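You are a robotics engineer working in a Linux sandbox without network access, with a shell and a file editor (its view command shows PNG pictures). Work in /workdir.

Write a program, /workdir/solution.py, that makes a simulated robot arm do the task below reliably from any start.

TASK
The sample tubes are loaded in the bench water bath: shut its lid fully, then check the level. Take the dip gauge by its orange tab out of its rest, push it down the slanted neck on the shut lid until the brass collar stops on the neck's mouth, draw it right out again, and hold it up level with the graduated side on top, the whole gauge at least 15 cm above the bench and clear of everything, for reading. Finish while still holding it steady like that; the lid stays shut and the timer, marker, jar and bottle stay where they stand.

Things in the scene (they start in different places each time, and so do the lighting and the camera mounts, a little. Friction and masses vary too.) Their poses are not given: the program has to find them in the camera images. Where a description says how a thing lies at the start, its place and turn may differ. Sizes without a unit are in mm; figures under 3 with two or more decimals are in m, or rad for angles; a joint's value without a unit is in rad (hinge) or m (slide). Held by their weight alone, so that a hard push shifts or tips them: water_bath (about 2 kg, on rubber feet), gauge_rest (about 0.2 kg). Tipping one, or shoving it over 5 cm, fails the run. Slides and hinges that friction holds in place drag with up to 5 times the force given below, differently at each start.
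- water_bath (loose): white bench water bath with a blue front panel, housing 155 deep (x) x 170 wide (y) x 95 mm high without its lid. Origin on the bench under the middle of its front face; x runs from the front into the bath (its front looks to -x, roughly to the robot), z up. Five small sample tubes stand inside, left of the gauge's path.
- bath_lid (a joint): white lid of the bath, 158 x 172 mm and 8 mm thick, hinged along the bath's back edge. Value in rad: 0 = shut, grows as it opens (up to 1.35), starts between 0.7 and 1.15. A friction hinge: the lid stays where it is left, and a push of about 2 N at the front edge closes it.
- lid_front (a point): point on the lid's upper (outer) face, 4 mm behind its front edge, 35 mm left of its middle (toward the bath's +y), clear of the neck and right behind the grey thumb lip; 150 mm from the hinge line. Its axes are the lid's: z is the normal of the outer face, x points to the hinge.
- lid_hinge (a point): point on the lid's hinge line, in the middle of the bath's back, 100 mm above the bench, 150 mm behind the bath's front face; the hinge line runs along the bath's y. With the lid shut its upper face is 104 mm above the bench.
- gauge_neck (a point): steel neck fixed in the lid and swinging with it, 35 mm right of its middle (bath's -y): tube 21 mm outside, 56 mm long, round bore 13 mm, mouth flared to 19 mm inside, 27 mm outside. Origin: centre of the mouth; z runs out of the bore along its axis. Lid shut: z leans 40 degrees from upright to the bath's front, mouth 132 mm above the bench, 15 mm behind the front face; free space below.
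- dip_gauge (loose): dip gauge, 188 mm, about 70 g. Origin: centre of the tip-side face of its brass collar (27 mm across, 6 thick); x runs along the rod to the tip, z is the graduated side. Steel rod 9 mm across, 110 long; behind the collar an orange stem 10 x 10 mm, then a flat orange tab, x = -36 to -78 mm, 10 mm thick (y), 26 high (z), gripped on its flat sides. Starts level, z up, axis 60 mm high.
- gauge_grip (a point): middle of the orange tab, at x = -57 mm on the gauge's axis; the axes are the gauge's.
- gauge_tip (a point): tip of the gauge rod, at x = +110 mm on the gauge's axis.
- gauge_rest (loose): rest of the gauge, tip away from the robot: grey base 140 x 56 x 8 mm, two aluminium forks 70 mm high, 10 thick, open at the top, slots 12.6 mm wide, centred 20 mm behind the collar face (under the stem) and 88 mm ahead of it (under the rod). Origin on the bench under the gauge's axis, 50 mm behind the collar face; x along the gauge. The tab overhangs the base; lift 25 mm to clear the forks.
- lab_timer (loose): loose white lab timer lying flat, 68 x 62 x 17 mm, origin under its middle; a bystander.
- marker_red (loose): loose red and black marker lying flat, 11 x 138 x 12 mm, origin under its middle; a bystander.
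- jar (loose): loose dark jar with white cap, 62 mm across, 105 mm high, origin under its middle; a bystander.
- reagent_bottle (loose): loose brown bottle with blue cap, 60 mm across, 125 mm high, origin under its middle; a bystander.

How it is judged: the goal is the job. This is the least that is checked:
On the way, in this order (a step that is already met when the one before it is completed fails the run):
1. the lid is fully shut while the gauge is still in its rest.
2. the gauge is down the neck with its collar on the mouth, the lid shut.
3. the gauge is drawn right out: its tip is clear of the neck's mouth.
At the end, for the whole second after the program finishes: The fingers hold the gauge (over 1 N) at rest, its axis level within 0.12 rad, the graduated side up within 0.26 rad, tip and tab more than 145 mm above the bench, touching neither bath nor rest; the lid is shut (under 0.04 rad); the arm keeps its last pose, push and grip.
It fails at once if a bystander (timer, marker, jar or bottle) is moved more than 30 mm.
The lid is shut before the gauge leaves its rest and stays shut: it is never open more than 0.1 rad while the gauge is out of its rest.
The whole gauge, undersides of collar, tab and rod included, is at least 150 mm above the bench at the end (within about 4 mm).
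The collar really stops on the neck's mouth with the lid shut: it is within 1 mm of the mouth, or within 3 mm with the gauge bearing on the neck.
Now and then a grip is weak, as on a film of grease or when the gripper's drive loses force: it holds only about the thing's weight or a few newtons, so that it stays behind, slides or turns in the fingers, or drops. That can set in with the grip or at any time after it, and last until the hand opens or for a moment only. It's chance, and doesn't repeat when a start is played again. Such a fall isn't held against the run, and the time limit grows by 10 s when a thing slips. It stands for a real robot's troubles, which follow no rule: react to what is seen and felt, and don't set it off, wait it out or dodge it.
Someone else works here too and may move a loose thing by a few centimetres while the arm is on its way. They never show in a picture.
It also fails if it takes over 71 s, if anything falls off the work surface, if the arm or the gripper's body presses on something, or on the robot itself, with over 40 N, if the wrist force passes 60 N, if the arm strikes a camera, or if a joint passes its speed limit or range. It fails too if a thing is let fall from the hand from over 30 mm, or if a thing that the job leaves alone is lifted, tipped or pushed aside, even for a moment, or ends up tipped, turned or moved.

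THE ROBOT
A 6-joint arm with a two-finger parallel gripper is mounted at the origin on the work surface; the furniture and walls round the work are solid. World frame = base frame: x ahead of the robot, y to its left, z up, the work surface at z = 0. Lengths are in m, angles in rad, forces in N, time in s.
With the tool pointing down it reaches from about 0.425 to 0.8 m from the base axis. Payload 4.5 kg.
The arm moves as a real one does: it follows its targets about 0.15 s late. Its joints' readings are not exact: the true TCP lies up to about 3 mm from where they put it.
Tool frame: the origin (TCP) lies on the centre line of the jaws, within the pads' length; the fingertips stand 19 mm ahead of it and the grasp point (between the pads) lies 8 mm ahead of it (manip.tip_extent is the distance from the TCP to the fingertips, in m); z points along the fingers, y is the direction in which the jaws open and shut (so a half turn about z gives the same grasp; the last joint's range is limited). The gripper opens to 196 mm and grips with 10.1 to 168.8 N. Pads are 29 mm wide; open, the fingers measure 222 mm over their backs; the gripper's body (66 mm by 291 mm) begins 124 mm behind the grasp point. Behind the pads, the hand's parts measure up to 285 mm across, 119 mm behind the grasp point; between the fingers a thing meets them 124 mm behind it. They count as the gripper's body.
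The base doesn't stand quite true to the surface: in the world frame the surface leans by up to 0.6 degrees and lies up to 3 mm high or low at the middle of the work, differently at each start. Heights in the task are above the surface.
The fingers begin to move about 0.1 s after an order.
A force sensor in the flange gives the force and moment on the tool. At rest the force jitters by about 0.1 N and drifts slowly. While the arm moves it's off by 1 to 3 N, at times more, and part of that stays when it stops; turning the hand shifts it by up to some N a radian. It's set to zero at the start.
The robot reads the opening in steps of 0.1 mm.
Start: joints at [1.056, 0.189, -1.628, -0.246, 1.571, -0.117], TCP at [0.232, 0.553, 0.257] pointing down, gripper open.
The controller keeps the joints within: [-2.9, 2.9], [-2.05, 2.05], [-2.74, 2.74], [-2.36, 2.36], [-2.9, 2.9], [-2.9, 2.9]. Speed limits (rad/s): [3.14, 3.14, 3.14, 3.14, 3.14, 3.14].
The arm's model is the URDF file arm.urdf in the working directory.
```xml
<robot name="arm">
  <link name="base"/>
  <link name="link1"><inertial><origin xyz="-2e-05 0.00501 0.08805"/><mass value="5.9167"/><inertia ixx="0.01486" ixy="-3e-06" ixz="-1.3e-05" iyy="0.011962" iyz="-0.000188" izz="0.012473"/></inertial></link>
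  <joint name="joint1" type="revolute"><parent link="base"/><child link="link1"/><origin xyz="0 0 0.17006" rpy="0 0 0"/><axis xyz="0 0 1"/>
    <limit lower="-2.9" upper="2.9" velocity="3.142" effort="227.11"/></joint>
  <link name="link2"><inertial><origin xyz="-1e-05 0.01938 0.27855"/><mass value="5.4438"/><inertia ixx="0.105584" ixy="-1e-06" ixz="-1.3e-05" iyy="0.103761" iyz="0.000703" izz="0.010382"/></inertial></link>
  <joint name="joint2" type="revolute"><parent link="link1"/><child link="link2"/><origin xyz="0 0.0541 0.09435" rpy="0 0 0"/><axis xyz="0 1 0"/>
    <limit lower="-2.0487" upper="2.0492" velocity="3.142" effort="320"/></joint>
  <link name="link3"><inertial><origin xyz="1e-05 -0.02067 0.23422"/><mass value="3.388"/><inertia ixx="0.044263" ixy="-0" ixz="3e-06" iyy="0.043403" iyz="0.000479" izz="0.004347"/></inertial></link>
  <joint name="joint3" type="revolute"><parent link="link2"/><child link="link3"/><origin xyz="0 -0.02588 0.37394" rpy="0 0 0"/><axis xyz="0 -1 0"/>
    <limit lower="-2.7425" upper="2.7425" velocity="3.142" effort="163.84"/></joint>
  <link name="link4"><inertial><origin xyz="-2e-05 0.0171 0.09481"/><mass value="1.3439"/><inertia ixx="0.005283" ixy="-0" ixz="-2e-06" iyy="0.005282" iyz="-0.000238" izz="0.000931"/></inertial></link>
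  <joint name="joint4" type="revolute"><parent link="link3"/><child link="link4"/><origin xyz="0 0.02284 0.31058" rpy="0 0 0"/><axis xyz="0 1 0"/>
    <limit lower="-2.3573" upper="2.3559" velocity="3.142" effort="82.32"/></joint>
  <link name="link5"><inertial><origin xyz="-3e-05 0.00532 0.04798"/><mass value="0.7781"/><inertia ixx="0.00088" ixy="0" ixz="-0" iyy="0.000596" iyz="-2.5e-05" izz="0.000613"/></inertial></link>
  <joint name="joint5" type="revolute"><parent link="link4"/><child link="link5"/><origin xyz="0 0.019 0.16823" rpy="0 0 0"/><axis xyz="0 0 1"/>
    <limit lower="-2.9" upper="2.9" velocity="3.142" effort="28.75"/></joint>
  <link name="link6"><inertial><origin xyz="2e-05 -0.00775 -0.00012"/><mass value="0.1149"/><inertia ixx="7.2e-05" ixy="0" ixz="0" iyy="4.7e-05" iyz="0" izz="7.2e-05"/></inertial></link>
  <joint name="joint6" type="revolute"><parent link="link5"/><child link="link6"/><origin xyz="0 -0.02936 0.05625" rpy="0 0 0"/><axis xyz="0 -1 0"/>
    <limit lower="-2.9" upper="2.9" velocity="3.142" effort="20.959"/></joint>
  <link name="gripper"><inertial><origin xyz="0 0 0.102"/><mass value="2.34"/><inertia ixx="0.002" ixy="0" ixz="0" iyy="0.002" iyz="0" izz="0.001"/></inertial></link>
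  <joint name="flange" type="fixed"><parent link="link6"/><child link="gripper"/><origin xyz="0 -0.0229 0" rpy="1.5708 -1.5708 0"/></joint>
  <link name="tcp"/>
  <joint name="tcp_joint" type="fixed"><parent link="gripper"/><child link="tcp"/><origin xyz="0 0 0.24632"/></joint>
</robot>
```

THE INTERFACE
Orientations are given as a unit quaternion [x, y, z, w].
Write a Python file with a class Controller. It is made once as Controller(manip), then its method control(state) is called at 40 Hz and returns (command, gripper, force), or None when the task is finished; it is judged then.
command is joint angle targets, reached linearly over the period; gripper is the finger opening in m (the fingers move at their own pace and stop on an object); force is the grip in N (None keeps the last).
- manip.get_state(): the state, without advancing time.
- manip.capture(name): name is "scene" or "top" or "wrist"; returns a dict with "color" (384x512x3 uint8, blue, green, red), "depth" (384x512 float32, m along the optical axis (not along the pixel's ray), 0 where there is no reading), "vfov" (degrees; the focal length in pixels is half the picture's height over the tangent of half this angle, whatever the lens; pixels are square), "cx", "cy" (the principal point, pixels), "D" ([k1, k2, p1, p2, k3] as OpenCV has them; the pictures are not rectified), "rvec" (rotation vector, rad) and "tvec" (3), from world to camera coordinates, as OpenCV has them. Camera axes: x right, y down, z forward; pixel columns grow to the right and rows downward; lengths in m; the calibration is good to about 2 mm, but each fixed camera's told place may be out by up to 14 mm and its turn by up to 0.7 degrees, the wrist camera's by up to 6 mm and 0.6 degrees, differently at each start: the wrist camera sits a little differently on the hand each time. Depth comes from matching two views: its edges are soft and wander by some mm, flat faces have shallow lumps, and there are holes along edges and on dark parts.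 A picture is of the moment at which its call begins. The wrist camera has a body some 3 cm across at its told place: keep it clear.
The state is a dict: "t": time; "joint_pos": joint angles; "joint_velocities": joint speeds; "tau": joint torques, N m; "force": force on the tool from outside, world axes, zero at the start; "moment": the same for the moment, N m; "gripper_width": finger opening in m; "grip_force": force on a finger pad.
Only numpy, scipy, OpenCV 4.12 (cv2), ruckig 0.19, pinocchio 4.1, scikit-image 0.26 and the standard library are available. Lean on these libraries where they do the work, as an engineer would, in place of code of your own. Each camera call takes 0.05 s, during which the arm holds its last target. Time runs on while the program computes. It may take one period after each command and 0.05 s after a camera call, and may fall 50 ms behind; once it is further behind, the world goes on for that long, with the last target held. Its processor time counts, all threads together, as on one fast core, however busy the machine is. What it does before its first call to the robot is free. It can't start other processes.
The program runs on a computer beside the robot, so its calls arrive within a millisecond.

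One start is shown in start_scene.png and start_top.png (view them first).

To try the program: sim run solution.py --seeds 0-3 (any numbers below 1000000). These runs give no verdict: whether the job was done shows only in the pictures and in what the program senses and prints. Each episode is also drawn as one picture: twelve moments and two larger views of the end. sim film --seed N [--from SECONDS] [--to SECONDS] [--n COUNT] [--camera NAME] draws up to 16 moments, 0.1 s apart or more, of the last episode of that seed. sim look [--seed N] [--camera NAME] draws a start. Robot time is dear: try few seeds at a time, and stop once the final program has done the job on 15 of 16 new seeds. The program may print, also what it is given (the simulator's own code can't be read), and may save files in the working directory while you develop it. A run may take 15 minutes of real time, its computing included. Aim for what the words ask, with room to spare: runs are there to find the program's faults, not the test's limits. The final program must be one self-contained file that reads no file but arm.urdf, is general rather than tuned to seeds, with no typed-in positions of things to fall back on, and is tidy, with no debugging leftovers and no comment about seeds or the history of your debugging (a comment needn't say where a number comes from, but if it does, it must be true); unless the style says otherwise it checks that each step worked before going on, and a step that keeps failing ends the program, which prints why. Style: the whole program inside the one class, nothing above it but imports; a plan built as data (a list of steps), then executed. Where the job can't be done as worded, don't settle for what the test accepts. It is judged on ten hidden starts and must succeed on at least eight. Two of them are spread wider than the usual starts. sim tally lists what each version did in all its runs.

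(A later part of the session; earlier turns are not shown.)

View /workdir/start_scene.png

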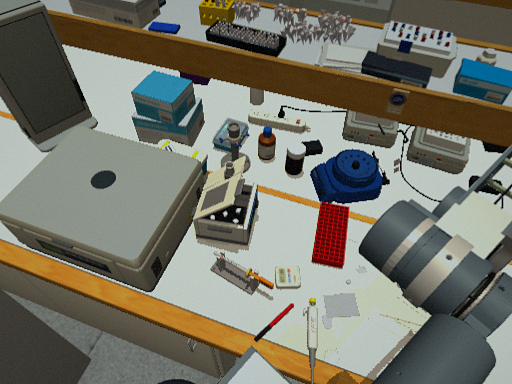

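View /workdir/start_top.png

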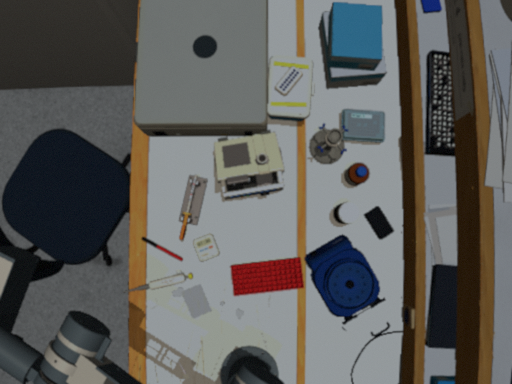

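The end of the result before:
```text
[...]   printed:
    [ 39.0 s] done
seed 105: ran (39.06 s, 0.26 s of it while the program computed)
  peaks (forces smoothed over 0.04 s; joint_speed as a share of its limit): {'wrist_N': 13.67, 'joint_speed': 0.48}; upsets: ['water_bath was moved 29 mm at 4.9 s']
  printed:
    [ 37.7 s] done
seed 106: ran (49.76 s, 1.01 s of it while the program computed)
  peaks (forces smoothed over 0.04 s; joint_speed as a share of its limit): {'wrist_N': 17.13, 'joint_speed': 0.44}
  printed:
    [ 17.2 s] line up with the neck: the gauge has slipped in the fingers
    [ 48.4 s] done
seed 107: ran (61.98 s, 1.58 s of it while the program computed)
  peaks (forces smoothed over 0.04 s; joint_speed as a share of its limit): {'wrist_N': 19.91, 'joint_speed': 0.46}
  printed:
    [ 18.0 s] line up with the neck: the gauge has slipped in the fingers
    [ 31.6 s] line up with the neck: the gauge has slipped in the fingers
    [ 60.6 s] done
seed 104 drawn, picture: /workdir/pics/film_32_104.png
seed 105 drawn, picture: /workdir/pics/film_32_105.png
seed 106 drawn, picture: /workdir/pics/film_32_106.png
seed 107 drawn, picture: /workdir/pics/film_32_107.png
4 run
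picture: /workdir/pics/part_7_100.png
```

```bash
cd /workdir; sim film --seed 102 --from 16.4 --to 18.5 --n 8 --camera wrist; sim film --seed 106 --from 15.6 --to 17.7 --n 8 --camera wrist; sim film --seed 107 --from 16.2 --to 18.3 --n 8 --camera wrist; sim film --seed 107 --from 29.8 --to 31.9 --n 8 --camera wrist; python3 -c "
import cv2,numpy as np
o=[]
for f in ['8_102','9_106','10_107','11_107']:
    im=cv2.imread(f'pics/part_{f}.png');h=im.shape[0]//2;w=im.shape[1]//4
    o.append(np.hstack([cv2.resize(im[r*h:r*h+int(h*.68),c*w+int(w*.33):c*w+int(w*.7)],None,fx=2,fy=2) for r in range(2) for c in range(4)]))
cv2.imwrite('m.png',np.vstack(o))"
```

View /workdir/m.png

View /workdir/pics/part_7_100.png

```text
picture: /workdir/pics/part_8_102.png
picture: /workdir/pics/part_9_106.png
picture: /workdir/pics/part_10_107.png
picture: /workdir/pics/part_11_107.png
```

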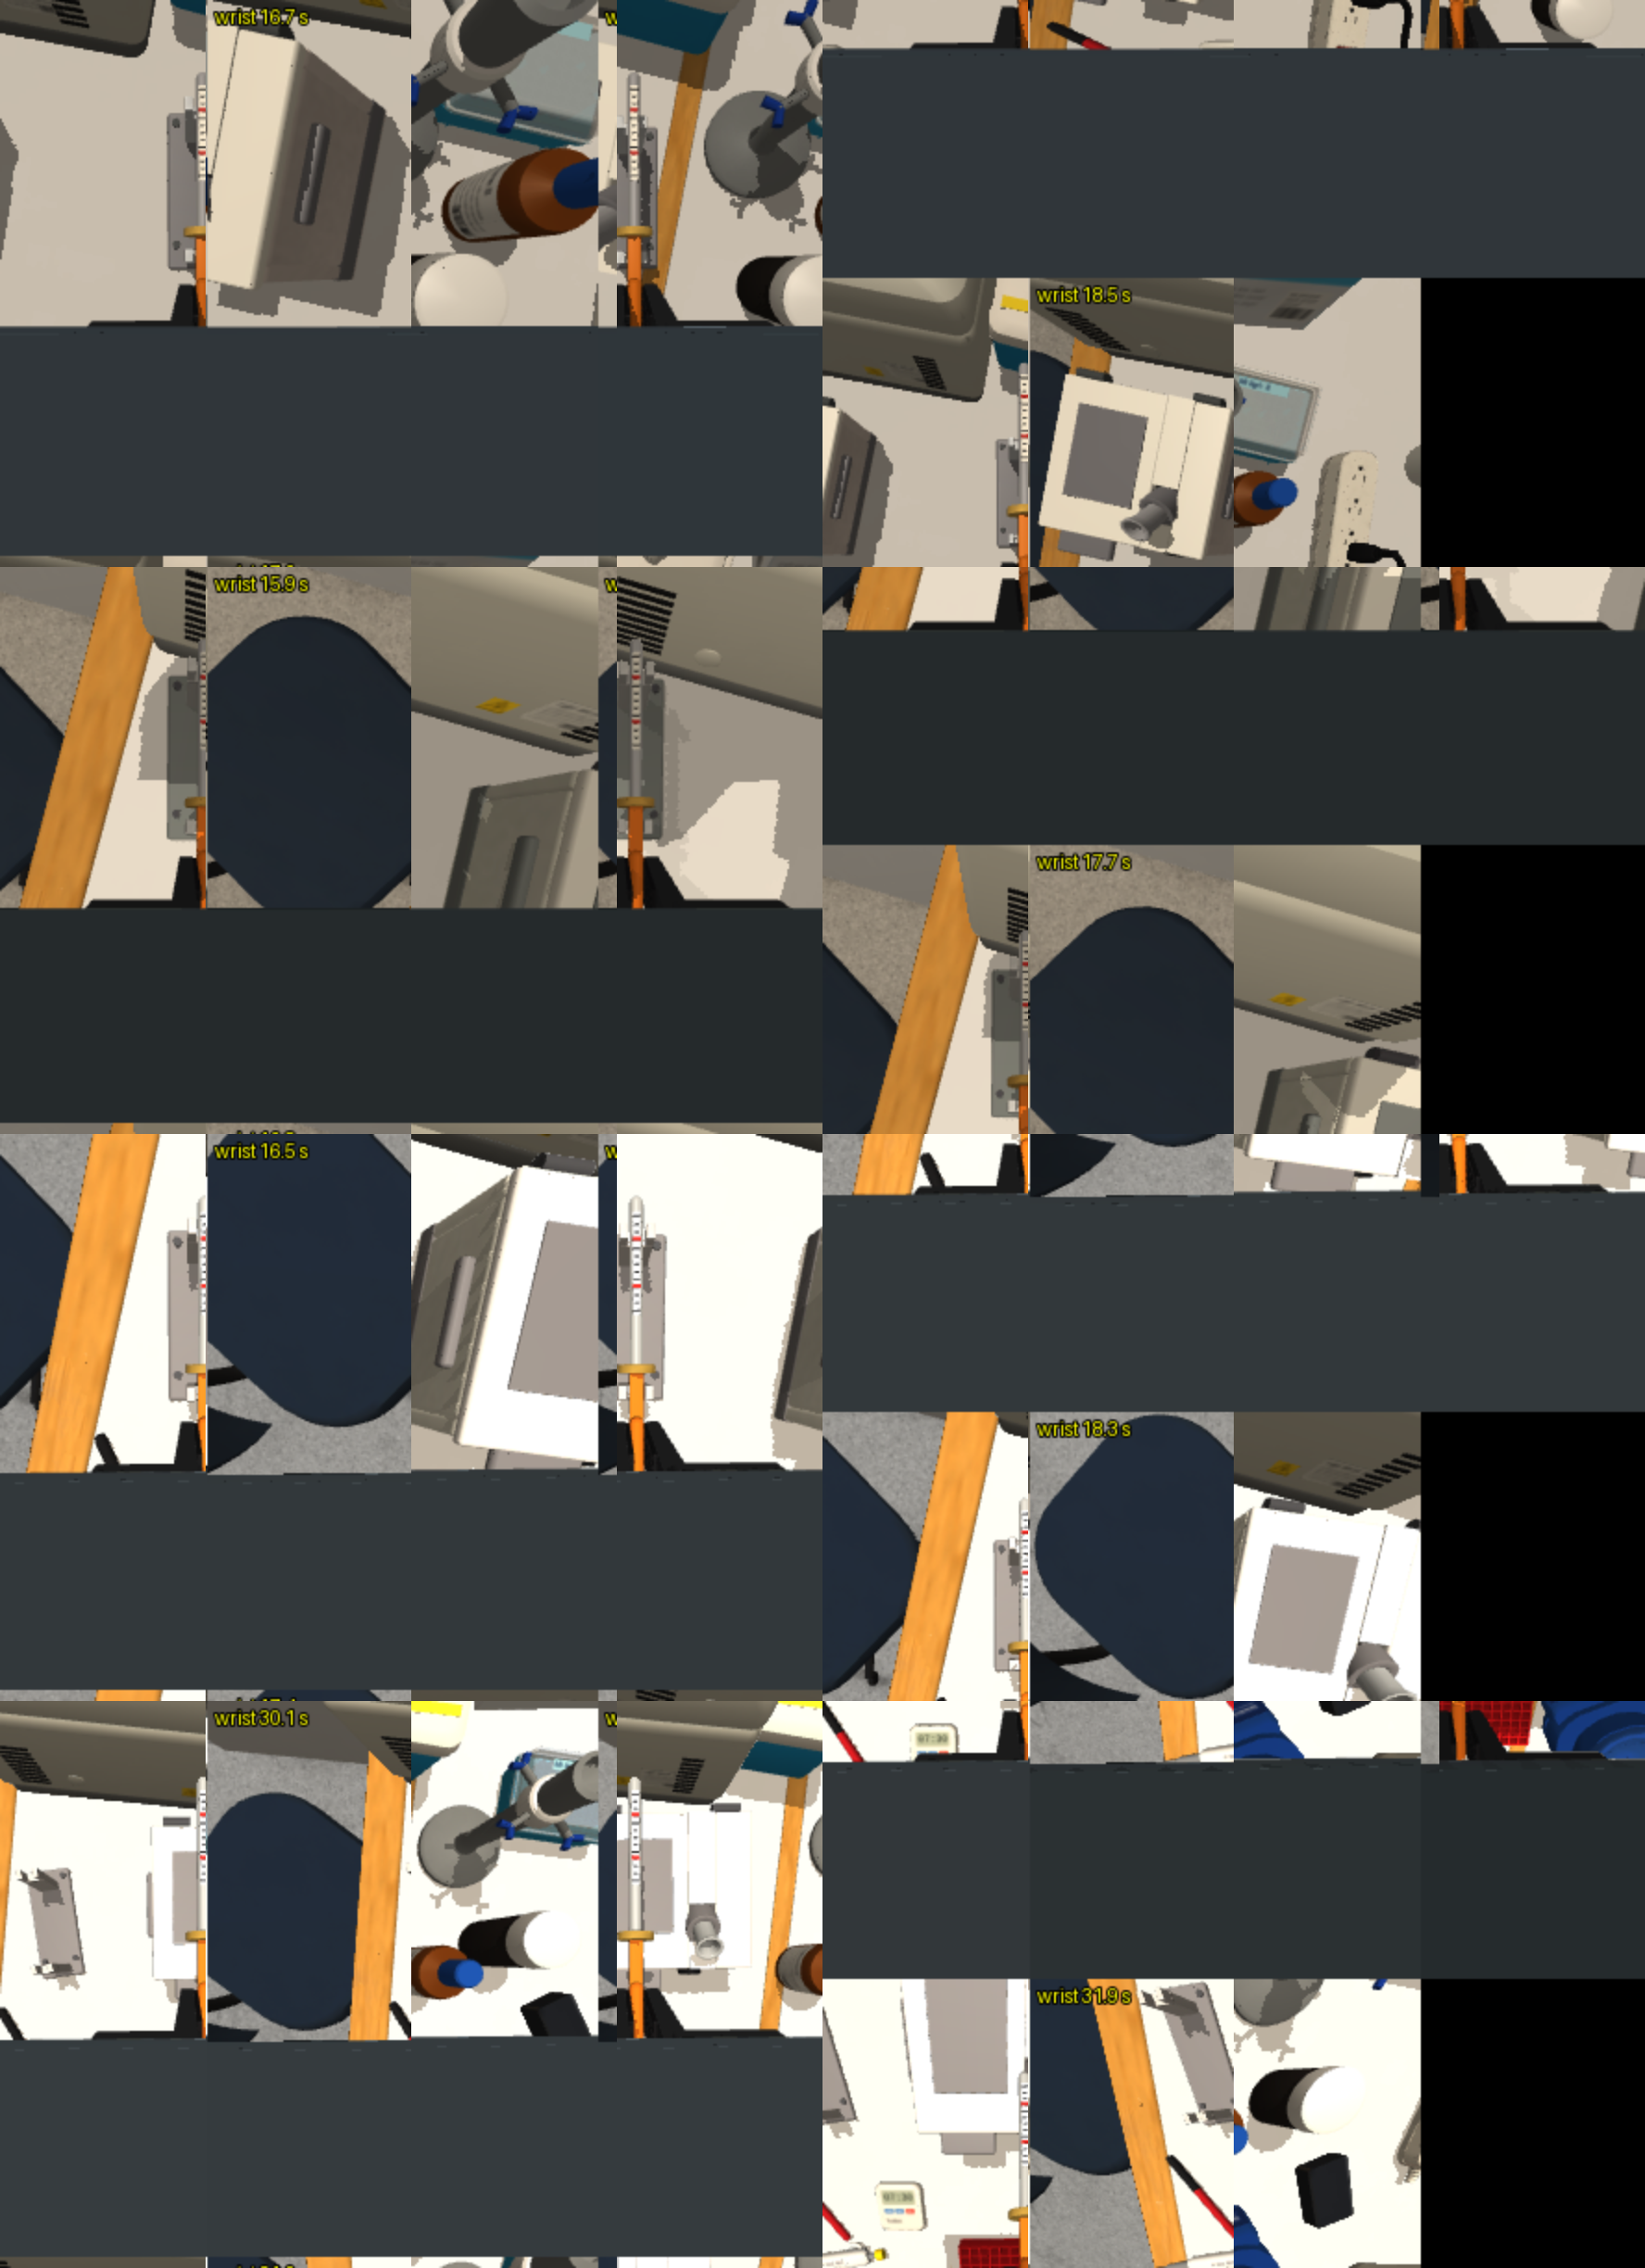

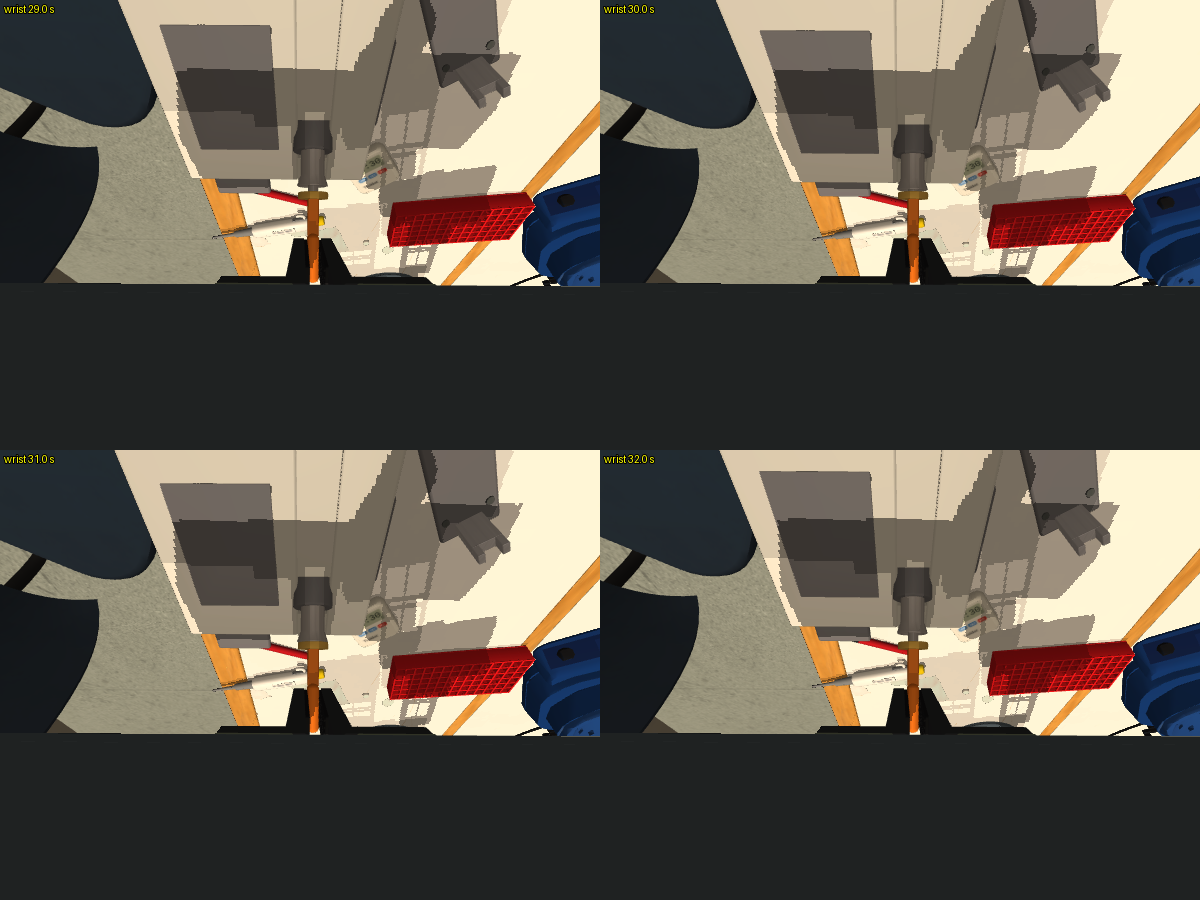

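```bash
cd /workdir; for r in 108-111 112-115; do sim run solution.py --seeds $r | grep -vE "\] (find the bath$|calibrate the wrist camera$|shut the lid$|push the gauge down$|draw the gauge out$|hold the gauge up$|line up with the neck$|take the gauge$)"; done
```

```text
seed 108: ran (40.08 s, 0.31 s of it while the program computed)
  peaks (forces smoothed over 0.04 s; joint_speed as a share of its limit): {'wrist_N': 12.67, 'joint_speed': 0.49}; upsets: ['water_bath was moved 27 mm at 3.6 s']
  printed:
    [ 38.7 s] done
seed 109: ran (39.01 s, 0.26 s of it while the program computed)
  peaks (forces smoothed over 0.04 s; joint_speed as a share of its limit): {'wrist_N': 17.22, 'joint_speed': 0.57}
  printed:
    [ 37.7 s] done
seed 110: ran (41.37 s, 0.27 s of it while the program computed)
  peaks (forces smoothed over 0.04 s; joint_speed as a share of its limit): {'wrist_N': 22.63, 'joint_speed': 0.46}
  printed:
    [ 40.0 s] done
seed 111: ran (39.56 s, 0.26 s of it while the program computed)
  peaks (forces smoothed over 0.04 s; joint_speed as a share of its limit): {'wrist_N': 18.31, 'joint_speed': 0.48}
  printed:
    [ 38.2 s] done
seed 108 drawn, picture: /workdir/pics/film_36_108.png
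seed 109 drawn, picture: /workdir/pics/film_36_109.png
seed 110 drawn, picture: /workdir/pics/film_36_110.png
seed 111 drawn, picture: /workdir/pics/film_36_111.png
4 run
seed 112: ran (41.12 s, 0.69 s of it while the program computed)
  peaks (forces smoothed over 0.04 s; joint_speed as a share of its limit): {'wrist_N': 21.66, 'joint_speed': 0.42}
  printed:
    [ 39.8 s] done
seed 113: ran (40.16 s, 0.68 s of it while the program computed)
  peaks (forces smoothed over 0.04 s; joint_speed as a share of its limit): {'wrist_N': 20.03, 'joint_speed': 0.48}
  printed:
    [ 38.8 s] done
seed 114: ran (39.78 s, 0.53 s of it while the program computed)
  peaks (forces smoothed over 0.04 s; joint_speed as a share of its limit): {'wrist_N': 15.95, 'joint_speed': 0.45}
  printed:
    [ 38.4 s] done
seed 115: ran (38.53 s, 0.12 s of it while the program computed)
  peaks (forces smoothed over 0.04 s; joint_speed as a share of its limit): {'wrist_N': 25.16, 'joint_speed': 0.47}
  printed:
    [ 37.2 s] done
seed 112 drawn, picture: /workdir/pics/film_40_112.png
seed 113 drawn, picture: /workdir/pics/film_40_113.png
seed 114 drawn, picture: /workdir/pics/film_40_114.png
seed 115 drawn, picture: /workdir/pics/film_40_115.png
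4 run
```

```bash
cd /workdir; python3 -c "
import cv2,numpy as np,glob
o=[];p=[]
for s in range(100,116):
    im=cv2.imread(glob.glob(f'pics/film_*_{s}.png')[0]);a=im[675:,600:][90:400,130:460];b=im[675:,:600][20:330,170:440]
    t=np.hstack([b,a]).copy();cv2.putText(t,str(s),(5,300),0,.8,(0,255,0),2);o.append(t)
    p.append(np.hstack([im[:225,:300],im[450:675,900:]]))
cv2.imwrite('m.png',np.vstack([np.hstack(o[i:i+4]) for i in range(0,16,4)]));cv2.imwrite('m2.png',np.vstack([np.hstack(p[i:i+4]) for i in range(0,16,4)]))"; sim tally solution.py | tail -30; python3 -m pyflakes solution.py 2>&1 | head; grep -n "#" solution.py | grep -v -- "----" | cut -c1-150
```

View /workdir/m.png

View /workdir/m2.png

```text
versions 1-6: 13 runs
version 7, dev/dbg.py: 1 runs, on seeds 9; peak wrist force 23 N, highest fall 45 mm, largest shift of a thing to be left alone 0 mm
version 8, dev/dbg.py: 1 runs, on seeds 9; peak wrist force 24 N, highest fall 0 mm, largest shift of a thing to be left alone 0 mm
version 9, dev/dbg.py: 1 runs, on seeds 10; peak wrist force 16 N, highest fall 0 mm, largest shift of a thing to be left alone 0 mm
version 10, dev/dbg.py: 1 runs, on seeds 11; peak wrist force 16 N, highest fall 0 mm, largest shift of a thing to be left alone 0 mm
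version 11, dev/dbg.py: 1 runs, on seeds 12; peak wrist force 20 N, highest fall 1 mm, largest shift of a thing to be left alone 0 mm
version 12, dev/dbg.py: 1 runs, on seeds 13; peak wrist force 64 N, highest fall 52 mm, largest shift of a thing to be left alone 0 mm
version 13, dev/dbg.py: 1 runs, on seeds 14; peak wrist force 21 N, highest fall 0 mm, largest shift of a thing to be left alone 0 mm
version 14, dev/dbg.py: 1 runs, on seeds 13; peak wrist force 62 N, highest fall 71 mm, largest shift of a thing to be left alone 10 mm
version 15, dev/dbg.py: 1 runs, on seeds 15; peak wrist force 17 N, highest fall 54 mm, largest shift of a thing to be left alone 0 mm
version 16, dev/dbg.py: 1 runs, on seeds 16; peak wrist force 23 N, highest fall 162 mm, largest shift of a thing to be left alone 0 mm
version 17, dev/dbg.py: 1 runs, on seeds 17; peak wrist force 17 N, highest fall 54 mm, largest shift of a thing to be left alone 0 mm
version 18, solution.py as it stands: 16 runs, on seeds 100-115; peak wrist force 25 N, highest fall 0 mm, largest shift of a thing to be left alone 0 mm
31:    # Hand, in the tool frame.
34:    SHUT_FINGERS = 0.0257       # width over both fingertips
35:    BODY_FACE_X = 0.033         # the body's side that faces the wrist camera
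36:    BODY_EDGE_Z = -0.124        # where that side ends
41:    # Bath, in the lid frame. Thumb lip and window were measured in wrist pictures.
42:    HINGE_HEIGHT = 0.100        # above the bench
43:    LID_SKIN = 0.004            # outer face above the hinge line
44:    LID_BOX = (-0.154, 0.004, -0.086, 0.086)    # x from, x to, y from, y to
49:    FREE_LANE_Y = 0.038         # clear of the neck
50:    SHUT = 0.015                # largest lid angle that counts as shut
52:    # Gauge, along its own x.
59:    RED = 0.15                  # least redness of the scale's marks, seen face on
75:        self.camera_fix = None      # correction of the wrist camera's told pose, tool frame
76:        self.camera_place = None    # and where that puts the camera
77:        self.bench = np.zeros(3)    # bench height = bench . (x, y, 1)
79:        self.gauge = None           # world pose where it was last seen or left
80:        self.held = None            # its pose in the tool frame while it is in the fingers
81:        self.grasp_height = 0.0     # of the tool, when the fingers last closed on it
82:        self.dropped = False        # once it has fallen, any of its sides may be up
83:        self.edgewise = False       # the fingers hold the tab by its edges
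84:        self.graduated_y = 1        # and the scale is then on this side of the held frame
88:        # (name, action, is it still needed?); after any trouble the list is gone through again.
183:        # The side ends roughly where the depth leaves its plane, and exactly where the picture darkens.
193:        # The middle of the jaws: roughly from the fingertips' depth, exactly from their two outer edges.
277:            # A loose gauge sags in the bore, so it is lined up again.
281:        # On the bench its tip may lie against something, so there it is drawn back as it rises.
304:        # A nearer view shares the arm's errors with the dip, but shows too little of the lid for its turn.
422:                # Rising here could hook the rod under the neck and open the lid.
429:        # Down until the tip, or the collar of a gauge that hardly droops, is just above the lid.
444:            # The foot first slides back, so that a steep rod cannot jam, then on to the hinge.
1035:                # Slide and roll have side minima, so they are scanned on the handle.
```

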